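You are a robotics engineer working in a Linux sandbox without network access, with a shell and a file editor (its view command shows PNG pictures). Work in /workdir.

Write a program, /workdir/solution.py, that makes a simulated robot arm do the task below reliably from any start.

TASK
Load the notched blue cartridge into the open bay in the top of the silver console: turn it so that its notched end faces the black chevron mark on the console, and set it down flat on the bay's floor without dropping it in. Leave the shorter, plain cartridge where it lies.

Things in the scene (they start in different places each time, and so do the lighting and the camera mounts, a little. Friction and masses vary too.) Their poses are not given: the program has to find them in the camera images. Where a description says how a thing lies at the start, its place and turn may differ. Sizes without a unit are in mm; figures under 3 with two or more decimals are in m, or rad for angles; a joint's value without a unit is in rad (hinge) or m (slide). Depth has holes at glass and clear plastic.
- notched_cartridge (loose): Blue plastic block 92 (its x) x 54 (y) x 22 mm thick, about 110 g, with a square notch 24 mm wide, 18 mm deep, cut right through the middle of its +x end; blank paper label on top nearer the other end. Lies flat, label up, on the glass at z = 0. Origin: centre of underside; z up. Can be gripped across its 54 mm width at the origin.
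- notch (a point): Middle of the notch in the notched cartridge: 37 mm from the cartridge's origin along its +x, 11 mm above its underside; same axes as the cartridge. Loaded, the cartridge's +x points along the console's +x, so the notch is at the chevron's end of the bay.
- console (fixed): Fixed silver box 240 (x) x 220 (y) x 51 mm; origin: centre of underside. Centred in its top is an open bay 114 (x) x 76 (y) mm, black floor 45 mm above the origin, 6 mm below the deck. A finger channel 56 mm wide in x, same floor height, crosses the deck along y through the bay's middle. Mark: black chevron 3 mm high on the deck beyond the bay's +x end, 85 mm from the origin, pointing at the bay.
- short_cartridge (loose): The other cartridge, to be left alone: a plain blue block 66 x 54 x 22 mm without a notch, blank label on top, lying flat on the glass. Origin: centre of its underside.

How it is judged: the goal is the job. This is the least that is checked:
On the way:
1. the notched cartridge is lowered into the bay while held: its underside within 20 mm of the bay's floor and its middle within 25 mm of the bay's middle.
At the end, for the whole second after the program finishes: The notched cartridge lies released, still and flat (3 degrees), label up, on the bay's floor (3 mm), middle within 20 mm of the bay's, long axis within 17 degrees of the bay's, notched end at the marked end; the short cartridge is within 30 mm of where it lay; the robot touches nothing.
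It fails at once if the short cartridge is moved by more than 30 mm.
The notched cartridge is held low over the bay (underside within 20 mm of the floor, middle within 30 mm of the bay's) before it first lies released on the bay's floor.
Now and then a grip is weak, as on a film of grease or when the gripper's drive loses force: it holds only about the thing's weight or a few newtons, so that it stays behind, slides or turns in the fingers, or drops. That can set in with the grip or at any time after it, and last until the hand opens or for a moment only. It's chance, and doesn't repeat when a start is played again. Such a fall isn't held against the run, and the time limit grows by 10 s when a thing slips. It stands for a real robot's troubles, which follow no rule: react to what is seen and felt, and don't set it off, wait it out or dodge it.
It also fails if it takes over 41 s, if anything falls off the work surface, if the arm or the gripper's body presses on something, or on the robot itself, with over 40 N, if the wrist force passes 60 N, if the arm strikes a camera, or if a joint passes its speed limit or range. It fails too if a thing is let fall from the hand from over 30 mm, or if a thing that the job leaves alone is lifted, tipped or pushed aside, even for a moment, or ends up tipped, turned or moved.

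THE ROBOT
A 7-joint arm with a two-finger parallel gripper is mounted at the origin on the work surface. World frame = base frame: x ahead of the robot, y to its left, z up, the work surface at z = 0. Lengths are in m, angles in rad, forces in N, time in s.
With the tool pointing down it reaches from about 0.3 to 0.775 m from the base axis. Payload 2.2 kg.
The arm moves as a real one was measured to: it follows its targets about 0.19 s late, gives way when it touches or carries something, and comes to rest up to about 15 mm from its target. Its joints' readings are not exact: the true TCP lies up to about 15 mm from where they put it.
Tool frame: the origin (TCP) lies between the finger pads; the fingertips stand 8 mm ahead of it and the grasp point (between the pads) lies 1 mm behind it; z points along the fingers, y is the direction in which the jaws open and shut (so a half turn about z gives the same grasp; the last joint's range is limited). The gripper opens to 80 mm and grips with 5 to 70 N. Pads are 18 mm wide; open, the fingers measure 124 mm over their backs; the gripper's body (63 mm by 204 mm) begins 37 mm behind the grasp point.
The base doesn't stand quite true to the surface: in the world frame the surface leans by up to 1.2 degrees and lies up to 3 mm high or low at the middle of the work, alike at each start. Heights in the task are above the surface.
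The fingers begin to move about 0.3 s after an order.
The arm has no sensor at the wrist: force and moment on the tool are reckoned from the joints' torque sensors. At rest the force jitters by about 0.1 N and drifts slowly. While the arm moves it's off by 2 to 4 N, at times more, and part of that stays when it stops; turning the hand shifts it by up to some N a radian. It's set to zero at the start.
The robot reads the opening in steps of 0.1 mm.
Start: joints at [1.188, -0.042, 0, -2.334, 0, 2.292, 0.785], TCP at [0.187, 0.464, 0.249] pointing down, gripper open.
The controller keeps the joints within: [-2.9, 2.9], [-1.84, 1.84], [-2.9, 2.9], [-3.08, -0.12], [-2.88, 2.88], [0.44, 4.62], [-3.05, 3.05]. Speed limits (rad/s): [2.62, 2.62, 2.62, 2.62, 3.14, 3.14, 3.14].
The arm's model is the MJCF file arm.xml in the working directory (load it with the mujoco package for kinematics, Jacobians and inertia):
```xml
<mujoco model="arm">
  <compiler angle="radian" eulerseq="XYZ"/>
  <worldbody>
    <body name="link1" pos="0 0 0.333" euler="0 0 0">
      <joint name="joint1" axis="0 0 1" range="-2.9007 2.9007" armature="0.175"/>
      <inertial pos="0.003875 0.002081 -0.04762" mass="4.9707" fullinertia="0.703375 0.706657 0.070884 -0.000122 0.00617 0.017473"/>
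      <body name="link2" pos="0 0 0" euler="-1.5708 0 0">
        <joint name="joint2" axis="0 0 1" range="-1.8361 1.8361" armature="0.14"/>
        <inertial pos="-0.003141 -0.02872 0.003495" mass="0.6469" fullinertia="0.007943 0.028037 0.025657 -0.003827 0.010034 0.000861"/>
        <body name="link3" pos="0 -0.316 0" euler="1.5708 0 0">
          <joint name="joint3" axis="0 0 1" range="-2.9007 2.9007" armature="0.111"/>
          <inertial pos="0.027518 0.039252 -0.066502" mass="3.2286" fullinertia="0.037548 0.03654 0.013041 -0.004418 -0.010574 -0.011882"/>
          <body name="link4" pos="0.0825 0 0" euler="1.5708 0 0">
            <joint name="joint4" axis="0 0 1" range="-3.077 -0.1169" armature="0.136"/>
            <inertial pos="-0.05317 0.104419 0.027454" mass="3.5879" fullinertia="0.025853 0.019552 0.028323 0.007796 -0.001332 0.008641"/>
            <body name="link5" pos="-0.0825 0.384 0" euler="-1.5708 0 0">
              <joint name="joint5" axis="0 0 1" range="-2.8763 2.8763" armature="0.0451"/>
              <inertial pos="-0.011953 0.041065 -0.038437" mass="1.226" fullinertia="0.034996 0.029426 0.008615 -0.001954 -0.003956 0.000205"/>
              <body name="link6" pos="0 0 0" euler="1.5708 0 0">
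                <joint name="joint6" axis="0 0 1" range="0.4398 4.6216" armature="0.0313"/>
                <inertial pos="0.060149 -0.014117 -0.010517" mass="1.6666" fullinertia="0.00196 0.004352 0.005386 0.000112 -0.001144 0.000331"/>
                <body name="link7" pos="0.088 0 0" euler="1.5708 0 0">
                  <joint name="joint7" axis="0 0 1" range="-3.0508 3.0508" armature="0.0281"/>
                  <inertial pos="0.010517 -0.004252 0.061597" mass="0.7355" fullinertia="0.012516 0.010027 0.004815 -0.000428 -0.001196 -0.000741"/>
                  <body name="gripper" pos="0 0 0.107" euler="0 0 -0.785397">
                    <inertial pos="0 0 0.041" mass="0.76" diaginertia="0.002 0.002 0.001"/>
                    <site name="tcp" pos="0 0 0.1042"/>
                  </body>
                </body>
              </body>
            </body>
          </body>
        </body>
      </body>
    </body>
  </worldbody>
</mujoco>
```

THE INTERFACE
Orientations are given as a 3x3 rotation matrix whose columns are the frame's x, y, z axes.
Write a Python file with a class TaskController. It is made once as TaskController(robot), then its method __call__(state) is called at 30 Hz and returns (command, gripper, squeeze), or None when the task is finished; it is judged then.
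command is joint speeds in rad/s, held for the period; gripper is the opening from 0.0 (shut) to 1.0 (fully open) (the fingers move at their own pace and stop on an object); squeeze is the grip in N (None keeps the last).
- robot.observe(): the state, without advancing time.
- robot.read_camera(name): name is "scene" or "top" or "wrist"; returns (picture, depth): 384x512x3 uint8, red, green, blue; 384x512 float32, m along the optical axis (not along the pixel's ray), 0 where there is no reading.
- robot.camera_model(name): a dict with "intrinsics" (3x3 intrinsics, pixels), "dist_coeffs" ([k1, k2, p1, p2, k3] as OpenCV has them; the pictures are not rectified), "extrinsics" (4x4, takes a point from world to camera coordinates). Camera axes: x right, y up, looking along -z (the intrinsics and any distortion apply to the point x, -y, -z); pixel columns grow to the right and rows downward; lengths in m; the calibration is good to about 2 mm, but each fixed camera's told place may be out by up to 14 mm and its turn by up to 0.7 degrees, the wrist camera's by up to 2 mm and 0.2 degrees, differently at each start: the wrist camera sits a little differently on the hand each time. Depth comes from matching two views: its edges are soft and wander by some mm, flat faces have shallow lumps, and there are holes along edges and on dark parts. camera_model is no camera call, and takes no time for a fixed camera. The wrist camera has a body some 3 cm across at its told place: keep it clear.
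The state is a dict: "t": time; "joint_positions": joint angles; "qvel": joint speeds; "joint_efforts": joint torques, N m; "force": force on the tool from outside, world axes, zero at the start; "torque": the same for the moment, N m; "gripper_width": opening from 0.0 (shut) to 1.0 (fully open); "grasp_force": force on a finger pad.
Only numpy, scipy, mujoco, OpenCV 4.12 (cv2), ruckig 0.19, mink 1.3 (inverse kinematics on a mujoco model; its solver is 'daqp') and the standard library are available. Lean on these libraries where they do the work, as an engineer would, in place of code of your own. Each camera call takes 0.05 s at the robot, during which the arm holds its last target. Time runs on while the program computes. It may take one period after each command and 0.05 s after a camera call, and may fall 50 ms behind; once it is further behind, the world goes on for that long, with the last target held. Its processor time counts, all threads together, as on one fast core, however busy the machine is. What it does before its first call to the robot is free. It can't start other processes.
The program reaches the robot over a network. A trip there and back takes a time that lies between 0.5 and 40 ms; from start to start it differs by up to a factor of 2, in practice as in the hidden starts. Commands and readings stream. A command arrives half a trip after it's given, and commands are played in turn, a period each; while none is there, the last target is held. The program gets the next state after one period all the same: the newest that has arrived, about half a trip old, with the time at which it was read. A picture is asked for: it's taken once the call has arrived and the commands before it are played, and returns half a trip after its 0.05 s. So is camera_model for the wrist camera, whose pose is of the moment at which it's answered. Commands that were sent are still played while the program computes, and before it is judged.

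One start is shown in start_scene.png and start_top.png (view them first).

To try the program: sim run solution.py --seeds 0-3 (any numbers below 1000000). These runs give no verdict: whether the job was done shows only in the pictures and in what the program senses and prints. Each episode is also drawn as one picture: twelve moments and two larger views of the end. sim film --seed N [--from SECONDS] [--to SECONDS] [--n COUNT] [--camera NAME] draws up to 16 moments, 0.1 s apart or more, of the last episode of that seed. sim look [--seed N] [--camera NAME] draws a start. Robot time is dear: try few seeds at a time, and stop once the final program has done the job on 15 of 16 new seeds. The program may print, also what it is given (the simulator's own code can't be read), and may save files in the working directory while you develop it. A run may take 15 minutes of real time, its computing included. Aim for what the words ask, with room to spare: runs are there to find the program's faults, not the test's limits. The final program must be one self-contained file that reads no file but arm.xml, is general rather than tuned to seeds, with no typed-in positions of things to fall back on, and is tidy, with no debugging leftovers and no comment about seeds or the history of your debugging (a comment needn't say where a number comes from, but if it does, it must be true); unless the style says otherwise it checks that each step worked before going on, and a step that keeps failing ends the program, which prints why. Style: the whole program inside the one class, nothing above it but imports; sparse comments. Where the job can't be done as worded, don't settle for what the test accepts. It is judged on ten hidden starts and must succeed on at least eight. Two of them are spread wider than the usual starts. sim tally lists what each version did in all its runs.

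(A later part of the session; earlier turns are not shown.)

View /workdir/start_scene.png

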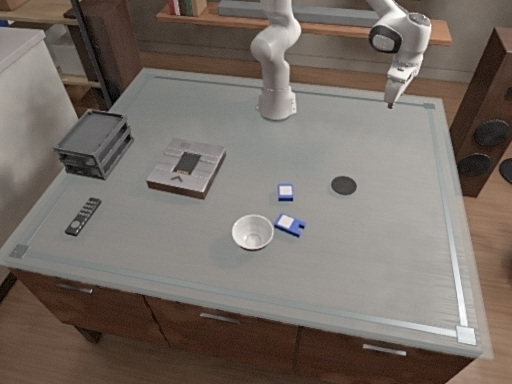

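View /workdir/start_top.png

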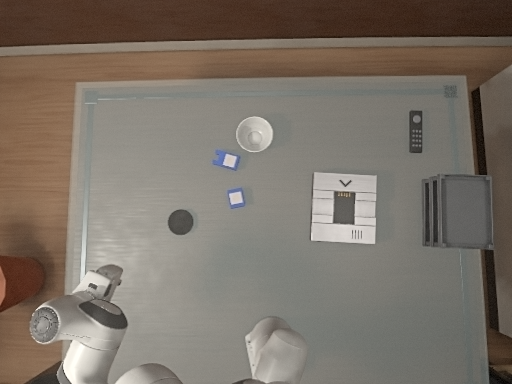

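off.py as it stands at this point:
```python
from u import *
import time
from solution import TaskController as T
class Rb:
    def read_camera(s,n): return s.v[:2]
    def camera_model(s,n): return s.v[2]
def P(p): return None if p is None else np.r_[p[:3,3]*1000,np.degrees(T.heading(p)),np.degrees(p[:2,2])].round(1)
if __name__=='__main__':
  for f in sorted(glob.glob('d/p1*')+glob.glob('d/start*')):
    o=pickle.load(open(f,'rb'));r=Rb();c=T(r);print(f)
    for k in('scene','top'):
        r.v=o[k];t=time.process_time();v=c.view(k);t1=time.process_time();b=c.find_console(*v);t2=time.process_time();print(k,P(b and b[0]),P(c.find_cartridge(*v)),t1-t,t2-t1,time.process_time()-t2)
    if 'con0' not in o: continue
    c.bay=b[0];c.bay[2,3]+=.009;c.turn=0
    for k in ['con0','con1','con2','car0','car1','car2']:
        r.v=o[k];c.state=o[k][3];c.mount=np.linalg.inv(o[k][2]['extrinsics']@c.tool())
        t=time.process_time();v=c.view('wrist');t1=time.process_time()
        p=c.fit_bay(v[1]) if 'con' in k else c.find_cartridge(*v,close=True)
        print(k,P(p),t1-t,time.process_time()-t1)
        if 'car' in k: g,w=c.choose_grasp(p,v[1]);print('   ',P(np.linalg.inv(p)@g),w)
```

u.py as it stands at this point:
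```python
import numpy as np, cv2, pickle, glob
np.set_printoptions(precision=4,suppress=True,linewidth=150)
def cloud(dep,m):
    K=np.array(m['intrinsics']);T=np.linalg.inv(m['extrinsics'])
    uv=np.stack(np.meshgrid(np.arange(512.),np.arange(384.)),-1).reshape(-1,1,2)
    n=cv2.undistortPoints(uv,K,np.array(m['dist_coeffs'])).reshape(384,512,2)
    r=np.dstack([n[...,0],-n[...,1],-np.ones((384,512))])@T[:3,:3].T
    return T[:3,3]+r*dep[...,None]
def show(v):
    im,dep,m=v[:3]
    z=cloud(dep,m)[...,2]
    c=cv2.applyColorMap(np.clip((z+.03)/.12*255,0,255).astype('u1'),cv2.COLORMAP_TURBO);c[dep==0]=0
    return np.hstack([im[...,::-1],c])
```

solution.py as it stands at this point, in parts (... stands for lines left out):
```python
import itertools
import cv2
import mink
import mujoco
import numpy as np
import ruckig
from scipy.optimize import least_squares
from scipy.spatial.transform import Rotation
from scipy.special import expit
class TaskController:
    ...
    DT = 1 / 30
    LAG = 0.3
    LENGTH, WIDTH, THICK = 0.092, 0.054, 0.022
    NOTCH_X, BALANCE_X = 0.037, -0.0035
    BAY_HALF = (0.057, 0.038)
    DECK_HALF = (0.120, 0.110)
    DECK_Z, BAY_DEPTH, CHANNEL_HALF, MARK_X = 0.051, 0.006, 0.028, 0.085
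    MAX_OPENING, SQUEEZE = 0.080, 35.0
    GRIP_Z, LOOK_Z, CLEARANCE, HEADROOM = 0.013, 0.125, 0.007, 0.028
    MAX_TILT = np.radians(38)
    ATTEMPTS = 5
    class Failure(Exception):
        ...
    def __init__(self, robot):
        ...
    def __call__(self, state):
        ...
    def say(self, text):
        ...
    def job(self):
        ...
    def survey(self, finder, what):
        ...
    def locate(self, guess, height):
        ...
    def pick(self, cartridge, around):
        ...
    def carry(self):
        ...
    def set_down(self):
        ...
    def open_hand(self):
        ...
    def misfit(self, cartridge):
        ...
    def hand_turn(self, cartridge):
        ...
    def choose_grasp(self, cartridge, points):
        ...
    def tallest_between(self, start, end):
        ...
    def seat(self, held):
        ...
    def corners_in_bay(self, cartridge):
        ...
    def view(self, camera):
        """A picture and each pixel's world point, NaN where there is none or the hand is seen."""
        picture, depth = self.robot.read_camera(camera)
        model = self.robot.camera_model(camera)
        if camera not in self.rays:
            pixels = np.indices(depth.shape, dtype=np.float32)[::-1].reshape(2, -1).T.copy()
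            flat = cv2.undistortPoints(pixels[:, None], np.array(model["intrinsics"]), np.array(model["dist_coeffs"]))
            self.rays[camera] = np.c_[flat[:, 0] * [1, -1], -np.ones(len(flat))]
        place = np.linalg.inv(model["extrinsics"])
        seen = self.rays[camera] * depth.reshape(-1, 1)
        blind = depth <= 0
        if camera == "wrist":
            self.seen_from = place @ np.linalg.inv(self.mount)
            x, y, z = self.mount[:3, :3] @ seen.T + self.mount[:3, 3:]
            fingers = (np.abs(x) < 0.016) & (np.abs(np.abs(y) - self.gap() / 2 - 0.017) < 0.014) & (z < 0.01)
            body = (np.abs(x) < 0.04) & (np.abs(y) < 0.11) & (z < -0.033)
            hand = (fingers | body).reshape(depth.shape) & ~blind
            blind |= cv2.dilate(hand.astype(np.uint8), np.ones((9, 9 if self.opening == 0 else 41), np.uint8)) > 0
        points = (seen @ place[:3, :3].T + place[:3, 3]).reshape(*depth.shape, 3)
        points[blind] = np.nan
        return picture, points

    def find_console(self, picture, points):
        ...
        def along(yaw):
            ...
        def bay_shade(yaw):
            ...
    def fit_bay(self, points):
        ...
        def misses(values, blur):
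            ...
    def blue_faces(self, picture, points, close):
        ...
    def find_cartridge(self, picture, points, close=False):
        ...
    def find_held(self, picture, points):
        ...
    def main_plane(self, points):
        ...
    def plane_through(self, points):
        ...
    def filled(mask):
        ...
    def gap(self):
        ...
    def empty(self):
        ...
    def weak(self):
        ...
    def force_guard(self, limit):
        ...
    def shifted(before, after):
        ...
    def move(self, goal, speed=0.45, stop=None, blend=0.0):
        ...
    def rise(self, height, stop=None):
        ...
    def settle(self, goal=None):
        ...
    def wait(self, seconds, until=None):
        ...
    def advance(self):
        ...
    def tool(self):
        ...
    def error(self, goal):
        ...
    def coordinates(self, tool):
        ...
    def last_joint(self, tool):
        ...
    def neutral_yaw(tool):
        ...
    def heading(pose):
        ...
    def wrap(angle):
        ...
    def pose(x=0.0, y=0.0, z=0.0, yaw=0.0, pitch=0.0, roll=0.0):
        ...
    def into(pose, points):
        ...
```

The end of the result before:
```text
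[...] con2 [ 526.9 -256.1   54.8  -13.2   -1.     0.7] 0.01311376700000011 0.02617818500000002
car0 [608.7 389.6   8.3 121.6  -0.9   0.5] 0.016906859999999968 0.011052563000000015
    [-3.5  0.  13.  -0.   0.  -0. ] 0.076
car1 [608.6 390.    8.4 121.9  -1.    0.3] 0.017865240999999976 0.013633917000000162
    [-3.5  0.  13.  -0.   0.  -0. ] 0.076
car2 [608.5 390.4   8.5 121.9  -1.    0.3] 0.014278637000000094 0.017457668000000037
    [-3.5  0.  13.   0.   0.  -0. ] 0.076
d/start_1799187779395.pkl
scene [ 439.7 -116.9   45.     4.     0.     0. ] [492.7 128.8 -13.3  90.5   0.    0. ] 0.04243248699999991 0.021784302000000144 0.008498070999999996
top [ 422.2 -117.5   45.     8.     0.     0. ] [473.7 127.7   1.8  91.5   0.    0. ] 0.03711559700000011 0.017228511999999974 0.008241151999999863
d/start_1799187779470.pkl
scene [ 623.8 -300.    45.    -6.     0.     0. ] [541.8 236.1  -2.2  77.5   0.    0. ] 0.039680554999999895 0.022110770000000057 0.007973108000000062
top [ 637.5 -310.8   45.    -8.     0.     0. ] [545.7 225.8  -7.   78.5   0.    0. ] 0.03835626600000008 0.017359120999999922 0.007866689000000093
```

```bash
cd /workdir; python - <<'E'
s=open('solution.py').read()
s=s.replace("self.gap() / 2 - 0.017) < 0.014)","self.gap() / 2 - 0.013) < 0.018)").replace("np.ones((9, 9 if self.opening == 0 else 41), np.uint8)","np.ones((11, 11), np.uint8)")
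open('solution.py','w').write(s)
E
python off.py | grep '^    '
cat > tail.py <<'E'

import pickle, time
Base=TaskController
def P(p): return None if p is None else np.r_[p[:3,3]*1000,np.degrees(Base.heading(p)),np.degrees(p[:2,2])].round(1).tolist()
class TaskController(Base):
    def __init__(s,r):
        super().__init__(r); s.log=[]; s.views=[]
        class W:
            def read_camera(_,n):
                v=r.read_camera(n); s.views.append([*v,None,s.state,n]); return v
            def camera_model(_,n):
                m=r.camera_model(n)
                if s.views: s.views[-1][2]=m
                return m
        s.robot=W()
    def __call__(s,st):
        o=super().__call__(st)
        s.log.append((st,np.array(s.plan.current_position),s.coordinates(s.tool()),s.trim.copy()))
        if o is None:
            f='/workdir/d/r_%d.pkl'%(time.time()*1000%1e8); print(f)
            pickle.dump(dict(log=s.log,views=s.views,mount=s.mount),open(f,'wb'))
        return o
    def find_held(s,*a):
        p=super().find_held(*a); s.say(f'  held {P(p)} in bay {None if p is None else P(np.linalg.inv(s.bay)@s.tool()@p)} gf {s.state["grasp_force"]:.0f}'); return p
    def fit_bay(s,*a):
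        p=super().fit_bay(*a); s.say(f'  bay {P(p)} was {P(s.bay)}'); return p
    def find_cartridge(s,*a,**k):
        p=super().find_cartridge(*a,**k); s.say(f'  cart {P(p)} in bay {None if p is None else P(np.linalg.inv(s.bay)@p)}'); return p
    def choose_grasp(s,c,pts):
        g=super().choose_grasp(c,pts); s.say(f'  grasp {P(np.linalg.inv(c)@g[0])} {g[1]:.3f}'); return g
E
cat solution.py tail.py > dev.py; sim run dev.py --seeds 0-1
```

```text
    [-3.5  0.  13.   0.  -0.  -0. ] 0.076
    [-3.5 -0.  13.  -0.   0.  -0. ] 0.076
    [-3.5 -0.  13.  -0.   0.  -0. ] 0.076
    [-3.5  0.  13.   0.   0.  -0. ] 0.076
    [-3.5  0.  13.  -0.  -0.  -0. ] 0.076
    [-3.5  0.  13.  -0.  -0.  -0. ] 0.076
seed 0: ran (16.82 s)
  peaks (forces smoothed over 0.04 s; joint_speed as a share of its limit): {'wrist_N': 2.69, 'joint_speed': 0.55}
  printed:
    0.0 s:   cart [614.0, 385.9, 3.2, 118.9, 0.0, 0.0] in bay [-47.4, 639.6, -41.8, 130.9, 0.0, 0.0]
    2.1 s:   cart [609.3, 390.7, 8.7, 121.8, -1.1, 0.4] in bay [-52.9, 643.4, -36.3, 133.8, -1.2, 0.2]
    2.1 s:   grasp [-3.5, 0.0, 13.0, -0.0, 0.0, -0.0] 0.076
    6.0 s:   held [4.1, 0.1, 13.3, 0.0, 0.2, -0.0] in bay [-53.9, 643.3, -45.0, 133.4, -1.0, 0.8] gf 35
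    6.8 s:   held [4.1, 0.1, 13.3, 0.0, 0.2, -0.0] in bay [-49.9, 647.4, -36.2, 133.3, -1.5, 0.1] gf 35
    10.2 s:   bay [527.9, -253.6, 53.6, -13.2, -1.0, 0.4] was [527.3, -249.6, 53.7, -12.0, 0.0, 0.0]
    10.2 s:   held [4.0, 0.1, 13.2, 0.0, 0.2, -0.0] in bay [-32.1, 2.5, 39.9, 2.7, 1.3, 0.7] gf 35
    12.2 s:   held [4.0, 0.1, 13.2, 0.0, 0.2, -0.0] in bay [1.5, -0.5, 11.1, 0.2, 0.3, 0.6] gf 35
    13.3 s:   held [3.9, 0.1, 13.2, 0.0, 0.4, -0.0] in bay [1.3, 1.2, 1.0, -0.0, 0.3, 0.1] gf 35
    15.5 s:   cart [528.8, -254.2, 54.1, -12.7, -0.7, 0.4] in bay [1.1, -0.4, 0.4, 0.6, 0.4, 0.1]
    15.5 s: the cartridge is loaded
    /workdir/d/r_88074409.pkl
seed 1: ran (16.44 s, 0.11 s of it while the program computed)
  peaks (forces smoothed over 0.04 s; joint_speed as a share of its limit): {'wrist_N': 2.63, 'joint_speed': 0.31}
  printed:
    0.0 s:   cart [601.5, 230.2, 0.9, 49.6, 0.0, 0.0] in bay [116.2, 329.3, -44.1, 35.6, 0.0, 0.0]
    2.1 s:   cart [618.0, 216.8, 8.8, 50.3, -0.8, 0.3] in bay [129.0, 312.3, -36.2, 36.3, -0.7, 0.5]
    2.1 s:   grasp [-3.5, 0.0, 13.0, -0.0, 0.0, -0.0] 0.076
    6.4 s:   held [3.5, -1.6, 13.8, 0.0, 0.2, -0.0] in bay [127.5, 313.5, -45.4, 35.8, -0.6, 0.9] gf 35
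    7.2 s:   held [3.5, -1.6, 13.8, 0.0, 0.2, -0.0] in bay [133.0, 314.6, -37.6, 35.8, -1.4, 0.7] gf 35
    9.7 s:   bay [585.1, -136.1, 54.4, 13.8, -1.1, 0.4] was [568.4, -117.4, 53.8, 14.0, 0.0, 0.0]
    9.7 s:   held [3.5, -1.7, 13.7, 0.0, 0.2, -0.0] in bay [-37.6, 18.3, 34.8, 1.2, 1.9, -0.3] gf 35
    11.8 s:   held [3.5, -1.7, 13.7, 0.0, 0.2, -0.0] in bay [2.0, -0.5, 11.8, -0.0, -0.0, 0.3] gf 35
    12.8 s:   held [3.5, -1.7, 13.7, 0.0, 0.3, -0.0] in bay [0.4, 1.3, 0.5, -0.1, 0.2, -0.1] gf 35
    15.0 s:   cart [585.4, -136.0, 54.7, 13.4, -0.7, 0.5] in bay [0.4, 0.0, 0.3, -0.4, 0.4, -0.0]
    15.0 s: the cartridge is loaded
    /workdir/d/r_88074215.pkl
seed 0 drawn, picture: /workdir/pics/film_6_0.png
seed 1 drawn, picture: /workdir/pics/film_6_1.png
2 run
```

View /workdir/pics/film_6_0.png

```bash
cd /workdir; cat > v.py <<'E'
from u import *
import sys
o=pickle.load(open(sys.argv[1],'rb'));a,b=map(float,sys.argv[2:4])
for st,p,m,tr in o['log'][::3]:
    if a<=st['t']<=b: print('%.2f'%st['t'],(m[:3]*1000).round(1),((m-p)*1000).round(1),(tr*1000).round(0),st['force'].round(1),'%.1f %.1f'%(st['gripper_width']*80,st['grasp_force']))
ims=[v[0][...,::-1] for v in o['views']][:20]
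while len(ims)%4: ims.append(ims[0]*0)
cv2.imwrite('m.png',cv2.resize(np.vstack([np.hstack(ims[i:i+4]) for i in range(0,len(ims),4)]),None,fx=.75,fy=.75))
E
python v.py d/r_88074409.pkl 2 14.5
```

View /workdir/m.png

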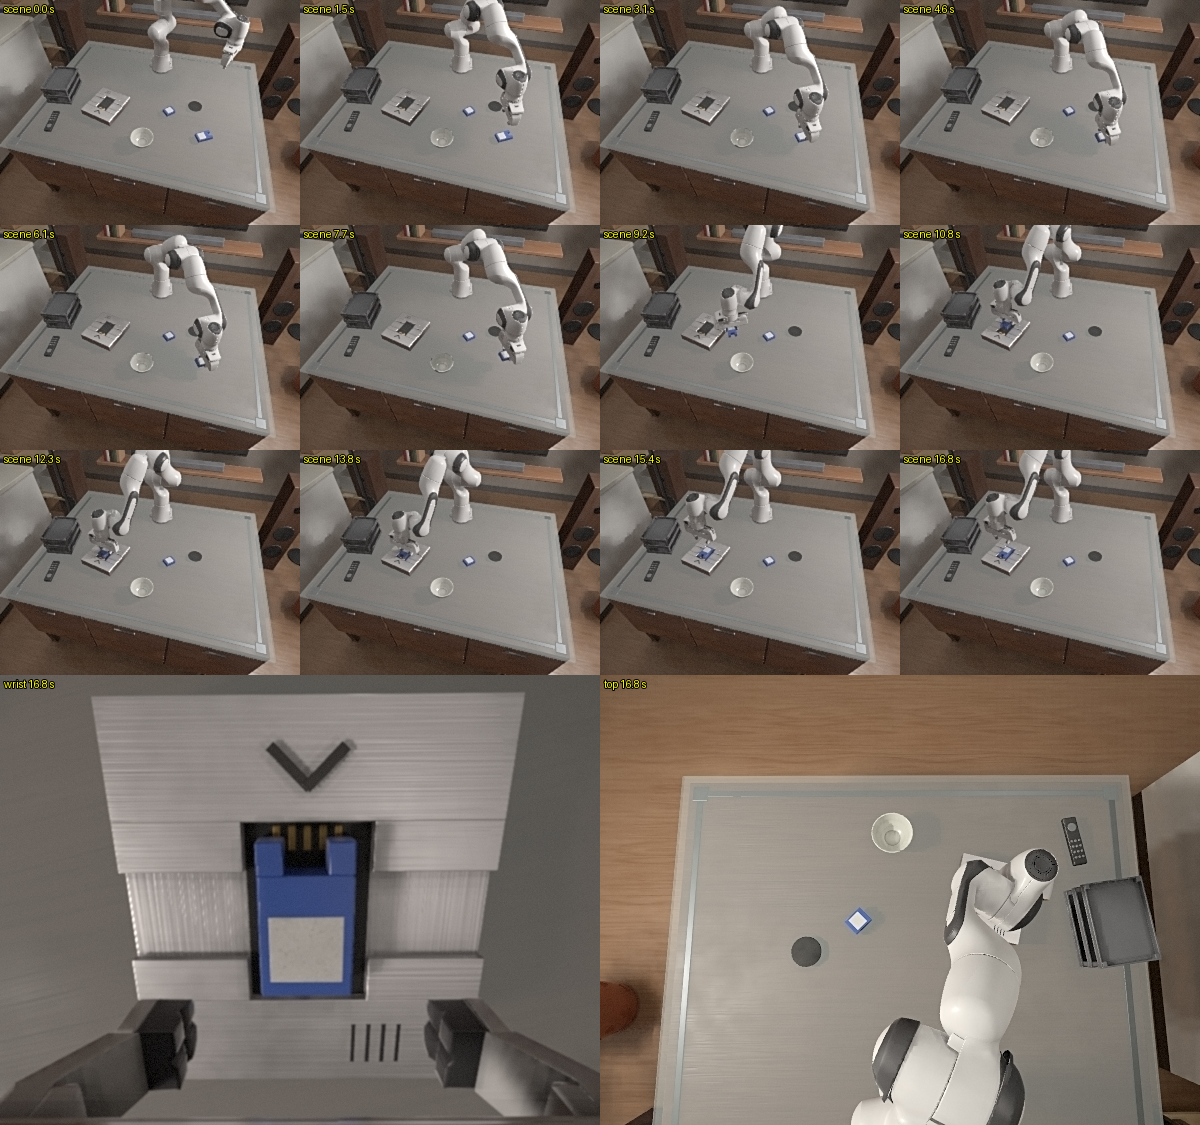

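```text
2.00 [615.7 382.1 127.2] [  1.7  -3.8  -1.  -13.6  16.9 -18. ] [0. 0. 0. 0. 0. 0.] [-4.9  0.1 -1.9] 80.0 0.0
2.10 [615.7 383.5 128.2] [  1.7  -2.5   0.  -12.1  15.6 -18.4] [0. 0. 0. 0. 0. 0.] [-5.7 -0.3 -2.1] 80.0 0.0
2.26 [615.9 383.9 128.9] [  2.5  -2.4   3.1 -17.7  13.  -17. ] [0. 0. 0. 0. 0. 0.] [-6.   0.  -2.4] 80.0 0.0
2.36 [615.9 383.9 128.9] [  3.   -2.7  12.7 -24.9  10.6 -15. ] [0. 0. 0. 0. 0. 0.] [-5.9 -0.2 -2.5] 80.0 0.0
2.46 [615.3 384.  127.4] [  3.   -2.9  28.5 -28.9   8.1 -11.1] [0. 0. 0. 0. 0. 0.] [-5.6 -0.2 -1. ] 80.0 0.0
2.56 [613.4 383.8 121.4] [  1.7  -3.4  41.6 -30.7   5.8  -0.8] [0. 0. 0. 0. 0. 0.] [-4.9 -0.9  0.5] 76.7 0.0
2.66 [611.5 383.7 108.9] [  0.3  -3.8  44.3 -31.5   4.    8.7] [0. 0. 0. 0. 0. 0.] [-6.1 -1.   0.3] 76.1 0.0
2.76 [610.2 383.9  91. ] [ -0.4  -3.9  33.2 -32.    2.6  12. ] [0. 0. 0. 0. 0. 0.] [-5.  -1.  -0.4] 76.0 0.0
2.86 [608.7 383.7  72.3] [ -1.5  -4.3  15.5 -27.8   2.2  14.5] [0. 0. 0. 0. 0. 0.] [-6.6 -1.  -1.3] 76.0 0.0
2.96 [607.3 383.3  58.9] [ -2.9  -4.7   2.1 -21.1   3.   15.6] [0. 0. 0. 0. 0. 0.] [-5.5 -1.  -0.9] 76.0 0.0
3.06 [606.8 383.3  53.7] [ -3.4  -4.7  -3.1 -17.7   3.2  16.3] [0. 0. 0. 0. 0. 0.] [-4.1 -0.5 -2.4] 76.0 0.0
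3.16 [607.6 383.9  54.4] [ -2.7  -4.1  -2.4 -16.4   3.1  14.1] [0. 0. 0. 0. 0. 0.] [-4.7 -1.7 -1.9] 76.0 0.0
3.26 [609.  385.   56.1] [ -1.5  -3.5  -0.7 -18.    2.8  10. ] [0. 1. 0. 3. 0. 0.] [-5.1 -1.2 -0.2] 76.0 0.0
3.36 [609.7 385.5  57.1] [ -0.8  -3.6   0.2 -21.    2.8   7.8] [0. 1. 0. 6. 0. 0.] [-6.3 -1.6 -0.4] 76.0 0.0
3.46 [609.9 385.9  57.4] [ -0.6  -3.7   0.5 -21.1   2.6   7. ] [0. 2. 0. 7. 0. 0.] [-6.7 -1.1 -0.2] 76.0 0.0
3.56 [609.8 386.4  57.6] [ -0.8  -3.6   0.7 -18.7   2.1   6.6] [0. 2. 0. 7. 0. 0.] [-7.  -0.8 -0.5] 76.0 0.0
3.66 [609.6 386.9  57.8] [ -1.   -3.1   1.9 -17.3   1.4   6.2] [0. 2. 0. 7. 0. 0.] [-6.7 -1.3 -1.1] 76.0 0.0
3.76 [609.5 387.4  57.9] [ -1.2  -2.7   7.8 -16.8   1.    5.9] [0. 2. 0. 7. 0. 0.] [-6.8 -0.9 -1.3] 76.0 0.0
3.86 [609.3 387.4  57.5] [ -1.5  -2.5  15.4 -16.6   0.8   6.4] [0. 2. 0. 7. 0. 0.] [-6.8 -1.5 -0.5] 76.0 0.0
3.96 [608.5 387.   54.9] [ -2.5  -2.9  20.8 -16.4   0.9   9.8] [0. 2. 0. 7. 0. 0.] [-7.1 -0.9  0.2] 76.0 0.0
4.06 [607.6 386.5  49.1] [ -3.4  -3.4  22.7 -16.    1.4  12.3] [0. 2. 0. 7. 0. 0.] [-6.5  0.4  0.1] 76.0 0.0
4.16 [607.  386.1  41. ] [ -4.1  -3.7  18.8 -15.5   2.3  13.5] [0. 2. 0. 7. 0. 0.] [-5.7 -0.1 -0. ] 76.0 0.0
4.26 [606.6 385.9  32.4] [ -4.6  -4.   10.5 -14.9   3.2  14.5] [0. 2. 0. 7. 0. 0.] [-4.4 -2.1 -1. ] 76.0 0.0
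4.36 [606.6 385.8  25.8] [ -4.6  -4.1   3.9 -14.4   4.   15.4] [0. 2. 0. 7. 0. 0.] [-6.8 -1.7 -3. ] 76.0 0.0
4.46 [606.9 386.   22.9] [ -4.3  -3.8   1.  -14.    4.4  15.7] [0. 2. 0. 7. 0. 0.] [-6.  -1.5 -1.7] 76.0 0.0
4.56 [607.6 386.5  22.9] [ -3.6  -3.3   1.  -13.9   4.4  14.2] [0. 2. 0. 7. 0. 0.] [-6.  -1.4 -0.9] 76.0 0.0
4.66 [608.3 387.1  23.9] [ -3.3  -2.7   2.1 -13.8   4.3  12.1] [ 1.  2. -0.  7.  0.  0.] [-6.9 -1.5 -0.8] 76.0 0.0
4.76 [608.8 387.4  24.4] [ -3.3  -2.4   3.1 -13.7   4.3  10.7] [ 1.  2. -1.  7.  0.  0.] [-6.4 -1.4 -1. ] 76.0 0.0
4.86 [609.1 387.4  24.6] [ -3.4  -2.4   3.9 -13.9   4.3  10.2] [ 2.  2. -1.  7.  0.  0.] [-6.7 -1.5 -1. ] 76.0 0.0
4.96 [609.3 387.3  24.6] [ -3.5  -2.5   4.5 -14.3   4.2   9.9] [ 2.  2. -2.  7.  0.  0.] [-6.9 -1.2 -1.3] 76.0 0.0
5.06 [609.6 387.2  24.3] [ -3.3  -2.6   4.8 -14.7   4.    9.7] [ 2.  2. -2.  7.  0.  0.] [-6.5 -1.4 -1. ] 76.0 0.0
5.16 [609.9 387.2  23.8] [ -3.   -2.7   4.7 -15.    3.8   9.8] [ 2.  2. -3.  7.  0.  0.] [-7.2 -1.7 -0.8] 76.0 0.0
5.26 [610.  387.1  23.1] [ -2.9  -2.7   4.3 -15.2   3.6  10.1] [ 2.  2. -3.  7.  0.  0.] [-7.  -2.1 -0.1] 76.0 0.0
5.36 [610.  387.1  22.5] [ -2.9  -2.7   3.7 -15.2   3.4  10.5] [ 2.  2. -3.  7.  0.  0.] [-6.8 -1.4 -0.6] 76.0 0.0
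5.46 [610.  387.2  22.1] [ -2.9  -2.7   3.2 -15.2   3.2  10.7] [ 2.  2. -3.  7.  0.  0.] [-6.7 -1.8 -0.4] 76.0 0.0
5.56 [610.  387.3  21.9] [ -2.9  -2.6   3.1 -15.2   3.1  10.7] [ 2.  2. -3.  7.  0.  0.] [-6.5 -1.7 -0.6] 76.0 0.0
5.66 [610.1 387.3  21.9] [ -2.9  -2.5   3.1 -15.2   2.9  10.6] [ 2.  2. -3.  7.  0.  0.] [-6.5 -1.8 -0.6] 69.9 0.0
5.76 [610.1 387.4  22. ] [ -2.8  -2.4   3.2 -15.3   2.7  10.5] [ 2.  2. -3.  7.  0.  0.] [-6.4 -1.8 -0.6] 60.3 0.0
5.86 [610.2 387.4  22. ] [ -2.8  -2.4   3.2 -15.3   2.5  10.3] [ 2.  2. -3.  7.  0.  0.] [-6.7 -1.9  0.3] 53.4 35.0
5.96 [610.2 387.4  22. ] [ -2.7  -2.4   3.2 -15.4   2.3  10.3] [ 2.  2. -3.  7.  0.  0.] [-6.3 -1.9 -0.4] 53.4 35.0
6.11 [610.2 387.4  22. ] [ -2.7  -2.4   2.2 -15.5   2.1  10.3] [ 2.  2. -3.  7.  0.  0.] [-6.4 -1.8 -0.4] 53.4 35.0
6.21 [610.2 387.4  22. ] [ -2.7  -2.4  -3.5 -15.6   1.9  10.2] [ 2.  2. -3.  7.  0.  0.] [-6.2 -1.8 -0.8] 53.4 35.0
6.31 [610.3 387.5  22.1] [ -2.6  -2.3 -10.9 -15.6   1.9  10. ] [ 2.  2. -3.  7.  0.  0.] [-6.2 -1.5 -2.1] 53.4 35.0
6.41 [611.1 388.   23.1] [ -1.9  -1.8 -13.6 -15.6   1.8   7.8] [ 2.  2. -3.  7.  0.  0.] [-5.8 -1.9 -1.9] 53.4 35.0
6.51 [612.7 389.1  25.5] [ -0.3  -0.7 -11.3 -15.6   1.6   2.9] [ 2.  2. -3.  7.  0.  0.] [-6.5 -1.3 -1.5] 53.4 35.0
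6.61 [613.9 390.   28.4] [  1.    0.1  -8.4 -15.7   1.3  -1.6] [ 2.  2. -3.  7.  0.  0.] [-6.2 -1.  -1.8] 53.4 35.0
6.71 [614.6 390.4  30.3] [  1.7   0.5  -6.5 -15.8   1.1  -4.2] [ 2.  2. -3.  7.  0.  0.] [-5.8  0.2 -2. ] 53.4 35.0
6.81 [614.8 390.5  30.9] [  1.9   0.6  -6.  -15.9   1.   -5. ] [ 2.  2. -3.  7.  0.  0.] [-6.7 -0.1 -2.3] 53.4 35.0
6.96 [614.9 390.5  30.9] [  1.9   0.6  -8.3 -15.9   0.9  -5. ] [ 2.  2. -3.  7.  0.  0.] [-6.8 -0.1 -2.5] 53.4 35.0
7.06 [614.9 390.5  30.9] [  1.9   0.6 -18.1 -16.    0.8  -5. ] [ 2.  2. -3.  7.  0.  0.] [-6.8 -0.  -2.6] 53.4 35.0
7.16 [615.3 390.7  32.1] [  2.3   0.9 -33.9 -16.    0.7  -6.7] [ 2.  2. -3.  7.  0.  0.] [-6.6 -0.5 -2.4] 53.4 35.0
7.26 [617. 392.  38.] [  4.1   2.1 -47.  -16.1   0.2 -13.5] [ 2.  2. -3.  7.  0.  0.] [-5.5 -0.8 -4.2] 53.4 35.0
7.36 [618.9 393.4  50.7] [  6.    3.6 -49.1 -16.   -0.7 -17.1] [ 2.  2. -3.  7.  0.  0.] [-6.4 -1.  -3.2] 53.4 35.0
7.46 [620.6 394.8  69.2] [  7.7   5.  -37.1 -15.6  -1.8 -18.8] [ 2.  2. -3.  7.  0.  0.] [-5.5 -1.3 -2.7] 53.4 35.0
7.56 [622.  395.9  88.4] [ 11.3   8.5 -18.8  -6.   -2.7 -21.3] [ 2.  2. -3.  7.  0.  0.] [-5.7 -0.1 -0.3] 53.4 35.0
7.66 [622.5 396.3 101.7] [ 17.1  18.6  -5.5  34.8  -3.4 -24.4] [ 2.  2. -3.  7.  0.  0.] [-4.8 -0.5 -0.6] 53.4 35.0
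7.76 [620.7 393.8 105.9] [ 20.8  34.9  -1.2 112.9  -3.5 -23.2] [ 2.  2. -3.  7.  0.  0.] [-4.5  0.6 -1.1] 53.4 35.0
7.86 [615.7 385.2 103.5] [ 21.3  53.9  -3.6 197.5  -2.2  -8.5] [ 2.  2. -3.  7.  0.  0.] [-4.6 -0.  -0.7] 53.4 35.0
7.96 [612.2 368.7  99.7] [ 23.3  71.2  -7.4 256.9   5.8  -0.1] [ 2.  2. -3.  7.  0.  0.] [-6.9  0.2 -1.6] 53.4 35.0
8.06 [610.2 343.4  96.6] [ 26.8  80.9 -10.5 286.1  14.8   0.8] [ 2.  2. -3.  7.  0.  0.] [-4.4  1.  -2.3] 53.4 35.0
8.16 [608.2 310.2  95.1] [ 30.2  82.7 -12.1 297.7  20.4   0.5] [ 2.  2. -3.  7.  0.  0.] [-3.3  0.6 -3.2] 53.4 35.0
8.26 [605.1 272.4  95.1] [ 32.6  79.9 -12.1 301.1  23.9   0.2] [ 2.  2. -3.  7.  0.  0.] [-2.8  1.2 -2.5] 53.4 35.0
8.36 [600.3 233.4  96.1] [ 33.3  75.9 -11.1 301.3  26.1   0. ] [ 2.  2. -3.  7.  0.  0.] [-2.3  0.2 -2.4] 53.4 35.0
8.46 [593.9 195.3  97.2] [ 32.4  72.8 -10.  300.9  27.5  -0.2] [ 2.  2. -3.  7.  0.  0.] [-1.2 -0.1 -2.2] 53.4 35.0
8.56 [586.6 158.4  98.1] [ 30.6  71.   -9.1 300.7  28.6  -0.7] [ 2.  2. -3.  7.  0.  0.] [-2.1  1.  -1.4] 53.4 35.0
8.66 [579.  122.4  98.6] [ 28.5  70.   -8.6 300.7  29.6  -1.4] [ 2.  2. -3.  7.  0.  0.] [-1.4  0.  -2.3] 53.4 35.0
8.76 [571.4  86.8  99. ] [ 26.4  69.3  -8.2 300.7  30.4  -2.5] [ 2.  2. -3.  7.  0.  0.] [ 1.1 -0.3 -3. ] 53.4 35.0
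8.86 [564.   51.1  99.4] [ 24.5  68.6  -7.8 300.6  30.9  -3.8] [ 2.  2. -3.  7.  0.  0.] [ 1.4 -0.3 -0.9] 53.4 35.0
8.96 [556.8  15.5  99.8] [ 22.7  68.1  -7.3 300.5  31.1  -5.1] [ 2.  2. -3.  7.  0.  0.] [ 1.2 -1.3 -2. ] 53.4 35.0
9.06 [549.6 -19.9 100.4] [ 21.   67.6  -6.8 300.3  30.9  -6.4] [ 2.  2. -3.  7.  0.  0.] [ 1.  -0.7 -1.7] 53.4 35.0
9.16 [542.4 -55.1 101. ] [ 19.3  67.5  -6.2 300.3  30.4  -7.5] [ 2.  2. -3.  7.  0.  0.] [ 3.1 -0.9 -2. ] 53.4 35.0
9.26 [535.5 -90.  101.6] [ 17.9  67.5  -5.5 300.3  29.   -9.1] [ 2.  2. -3.  7.  0.  0.] [ 3.4 -1.9 -0.8] 53.4 35.0
9.36 [ 528.5 -124.4  103.2] [ 16.4  65.8  -3.9 299.2  23.7 -11.4] [ 2.  2. -3.  7.  0.  0.] [ 5.1 -1.4 -3. ] 53.4 35.0
9.46 [ 520.6 -158.2  105.6] [ 14.   57.3  -1.6 281.1  15.5 -12.9] [ 2.  2. -3.  7.  0.  0.] [ 5.  -4.7 -1.3] 53.4 35.0
9.56 [ 511.4 -189.9  107.3] [ 10.3  41.8   0.1 229.6   7.9 -13.7] [ 2.  2. -3.  7.  0.  0.] [ 3.4 -5.2 -2. ] 53.4 35.0
9.66 [ 503.3 -216.5  108.2] [  7.   22.6   1.  155.9   1.8 -15.3] [ 2.  2. -3.  7.  0.  0.] [ 3.7 -7.1 -1.5] 53.4 35.0
9.76 [ 497.  -234.6  108.1] [  1.8   5.7   0.9  86.7  -1.1 -16.6] [ 2.  2. -3.  7.  0.  0.] [ 4.2 -6.9 -1.7] 53.4 35.0
9.86 [ 492.8 -243.1  107.2] [ -2.3  -2.8   0.1  46.1  -1.2 -16.1] [ 2.  2. -3.  7.  0.  0.] [ 4. -6. -1.] 53.4 35.0
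9.96 [ 491.9 -244.6  106.7] [ -3.3  -4.3  -0.5  29.3  -0.6 -15.8] [ 2.  2. -3.  7.  0.  0.] [ 4.2 -6.9 -0.2] 53.4 35.0
10.06 [ 492.1 -243.8  106.4] [ -3.   -3.5  -0.8  22.6  -0.4 -15.2] [ 2.  2. -3.  7.  0.  0.] [ 4.  -5.8 -0.8] 53.4 35.0
10.16 [ 492.5 -243.   106.2] [ -2.6  -2.6  -0.9  19.6  -0.3 -14.6] [ 2.  2. -3.  7.  0.  0.] [ 4.8 -5.3 -0.5] 53.4 35.0
10.37 [ 492.9 -241.9  106. ] [ -2.5  -1.3  -0.9  18.5   1.1 -13.6] [ 2.  2. -3.  7.  0.  0.] [ 4.6 -6.2 -0.8] 53.4 35.0
10.47 [ 493.  -241.6  105.9] [ -6.7   1.2   3.3  22.7   6.1 -13. ] [ 2.  2. -3.  7.  0.  0.] [ 4.9 -5.7 -1.2] 53.4 35.0
10.57 [ 493.3 -241.5  105.8] [-16.4   3.7  12.6  26.4  11.1 -12.4] [ 2.  2. -3.  7.  0.  0.] [ 4.4 -5.8 -0.8] 53.4 35.0
10.67 [ 496.1 -241.3  104.3] [-24.    6.3  20.9  26.7  13.9  -8.5] [ 2.  2. -3.  7.  0.  0.] [ 4.8 -6.1 -0.4] 53.4 35.0
10.77 [ 502.5 -241.8   99.9] [-22.7   8.1  21.6  23.6  15.5  -3.4] [ 2.  2. -3.  7.  0.  0.] [ 3.3 -5.3 -1. ] 53.4 35.0
10.87 [ 510.7 -243.1   92.7] [-15.    7.3  14.9  18.8  15.8  -1.3] [ 2.  2. -3.  7.  0.  0.] [ 3.9 -5.4 -0.9] 53.4 35.0
10.97 [ 516.9 -245.2   84.9] [-8.9  5.2  7.1 14.9 17.5 -3.3] [ 2.  2. -3.  7.  0.  0.] [ 5.9 -5.6 -2.7] 53.4 35.0
11.07 [ 519.8 -247.2   79.2] [-6.   3.2  1.4 13.8 20.4 -7. ] [ 2.  2. -3.  7.  0.  0.] [ 4.2 -6.  -2.5] 53.4 35.0
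11.17 [ 520.8 -248.5   76.5] [-4.9  1.9 -1.3 13.7 22.3 -9.1] [ 2.  2. -3.  7.  0.  0.] [ 3.5 -6.4 -3.2] 53.4 35.0
11.27 [ 521.4 -249.1   76.2] [-4.6  1.7 -2.1 15.6 24.2 -8.9] [ 3.  1. -2.  3. -4.  0.] [ 2.8 -6.2 -2.7] 53.4 35.0
11.37 [ 522.  -249.5   76.5] [-4.4  1.9 -2.7 19.6 27.6 -8.5] [ 3.  1. -1. -1. -9.  0.] [ 2.6 -6.1 -2.7] 53.4 35.0
11.47 [ 522.6 -250.1   76.8] [-4.1  1.9 -3.2 23.  29.  -8.8] [  3.   0.  -0.  -5. -12.   0.] [ 3.2 -5.9 -3.1] 53.4 35.0
11.57 [ 523.2 -251.1   77.1] [-3.6  1.3 -3.7 25.9 28.7 -9.8] [  3.  -0.   0.  -9. -15.   0.] [ 4.  -5.3 -2.8] 53.4 35.0
11.67 [ 523.5 -252.    77.3] [ -3.2   0.4  -4.3  27.2  25.6 -10.9] [  3.  -0.   1. -12. -15.   0.] [ 3.9 -5.5 -2.1] 53.4 35.0
11.77 [ 523.7 -252.7   77.3] [ -3.   -0.3  -4.9  25.6  23.4 -11.4] [  3.  -0.   2. -13. -15.   0.] [ 4.4 -5.8 -2. ] 53.4 35.0
11.87 [ 523.9 -253.    77.4] [ -2.8  -0.6  -5.5  21.8  22.6 -11.3] [  3.  -0.   2. -13. -15.   0.] [ 4.8 -5.7 -2.7] 53.4 35.0
11.97 [ 524.2 -253.1   77.6] [ -2.5  -0.6  -6.   19.2  21.9 -10.9] [  3.  -0.   3. -13. -15.   0.] [ 5.6 -5.6 -2.5] 53.4 35.0
12.07 [ 524.6 -253.1   77.7] [ -2.1  -0.6  -6.5  17.7  21.2 -10.5] [  3.  -0.   4. -13. -15.   0.] [ 5.5 -6.1 -2.8] 53.4 35.0
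12.17 [ 524.9 -253.1   77.8] [ -1.8  -0.6  -7.   16.5  20.6 -10. ] [  3.  -0.   4. -13. -15.   0.] [ 5.2 -6.  -2.7] 53.4 35.0
12.32 [ 525.4 -253.2   77.9] [-1.4 -0.7 -6.2 15.  19.7 -9.2] [  3.  -0.   4. -13. -15.   0.] [ 4.8 -5.2 -2.4] 53.4 35.0
12.42 [ 525.5 -253.2   78. ] [-1.2 -0.8 -3.3 14.3 19.3 -8.7] [  3.  -0.   4. -13. -15.   0.] [ 4.2 -5.4 -2.2] 53.4 35.0
12.52 [ 525.6 -253.    77.6] [-1.1 -0.5 -0.6 14.  18.9 -7.5] [  3.  -0.   4. -13. -15.   0.] [ 5.1 -5.4 -2.1] 53.4 35.0
12.62 [ 525.9 -252.6   77. ] [-0.9 -0.1  1.8 13.9 18.  -5.6] [  3.  -0.   4. -13. -15.   0.] [ 5.  -5.3 -1.8] 53.4 35.0
12.72 [ 526.1 -252.1   76.3] [-0.6  0.4  4.1 13.6 16.9 -3.3] [  3.  -0.   4. -13. -15.   0.] [ 5.1 -5.2 -2. ] 53.4 35.0
12.82 [ 526.3 -251.8   75.4] [-0.4  0.7  6.1 13.2 15.7 -1.3] [  3.  -0.   4. -13. -15.   0.] [ 5.6 -4.8 -1.6] 53.4 35.0
12.92 [ 526.3 -251.7   73.7] [-0.5  0.8  5.8 12.8 15.1 -0.6] [  3.  -0.   4. -13. -15.   0.] [ 4.9 -6.4 -1.2] 53.4 35.0
13.02 [ 525.9 -251.6   71.2] [-0.9  0.9  3.3 12.7 15.5 -0.9] [  3.  -0.   4. -13. -15.   0.] [ 5.7 -6.6 -1.5] 53.4 35.0
13.12 [ 525.5 -251.6   69. ] [-1.3  0.9  1.  12.6 16.5 -1.5] [  3.  -0.   4. -13. -15.   0.] [ 5.1 -5.6 -1.1] 53.4 35.0
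13.22 [ 525.3 -251.5   67.8] [-1.5  1.  -0.1 12.6 16.9 -1.5] [  3.  -0.   4. -13. -15.   0.] [ 5.1 -6.1  0.2] 53.4 35.0
13.38 [ 525.3 -251.6   67.7] [-1.4  0.9 -0.2 12.3 16.4 -1.2] [  3.  -0.   4. -13. -15.   0.] [ 4.1 -6.   1.4] 53.4 35.0
13.47 [ 525.3 -251.6   67.7] [-1.4  0.9 -0.3 12.2 16.4 -1. ] [  3.  -0.   4. -13. -15.   0.] [ 3.6 -6.   1.8] 53.4 35.0
13.57 [ 525.3 -251.6   67.6] [-1.4  0.9 -0.3 12.1 16.4 -0.6] [  3.  -0.   4. -13. -15.   0.] [ 3.4 -5.8  2.4] 53.4 35.0
13.68 [ 525.5 -251.7   67.6] [-1.3  0.8 -0.4 11.8 15.8 -0.3] [  3.  -0.   4. -13. -15.   0.] [ 4.3 -6.6 -0.2] 54.7 0.0
13.78 [ 525.9 -251.8   67.5] [-0.9  0.7 -0.5 11.6 13.7 -0.1] [  3.  -0.   4. -13. -15.   0.] [ 5.  -6.2 -0.2] 62.7 0.0
13.88 [ 526.  -251.8   67.3] [-0.8  0.7 -1.7 11.2 12.8  0.5] [  3.  -0.   4. -13. -15.   0.] [ 4.7 -5.8  0.1] 67.3 0.0
13.97 [ 526.  -251.9   67.1] [-0.7  0.6 -8.7 10.8 12.3  1.1] [  3.  -0.   4. -13. -15.   0.] [ 4.  -5.8  0.3] 67.9 0.0
14.07 [ 526.2 -252.1   67.3] [ -0.6   0.4 -23.9  10.   11.9   1.2] [  3.  -0.   4. -13. -15.   0.] [ 4.  -5.7 -0.3] 68.0 0.0
14.18 [ 527.7 -252.4   69.8] [  0.9   0.1 -41.    9.7   8.4  -1.1] [  3.  -0.   4. -13. -15.   0.] [ 4.1 -5.8 -0.6] 68.0 0.0
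14.28 [ 530.9 -254.1   78.7] [  4.1  -1.6 -50.1  10.5  -1.8  -8.1] [  3.  -0.   4. -13. -15.   0.] [ 4.1 -6.  -2.1] 68.0 0.0
14.38 [ 533.5 -256.2   94.4] [  6.7  -3.7 -45.3  10.5  -8.4 -11.6] [  3.  -0.   4. -13. -15.   0.] [ 4.4 -6.3 -0.8] 68.0 0.0
14.47 [ 535.2 -257.5  113.7] [  8.2  -5.1 -29.1   9.9 -14.7 -10. ] [  3.  -0.   4. -13. -15.   0.] [ 5.  -6.4 -0.2] 68.0 0.0
```

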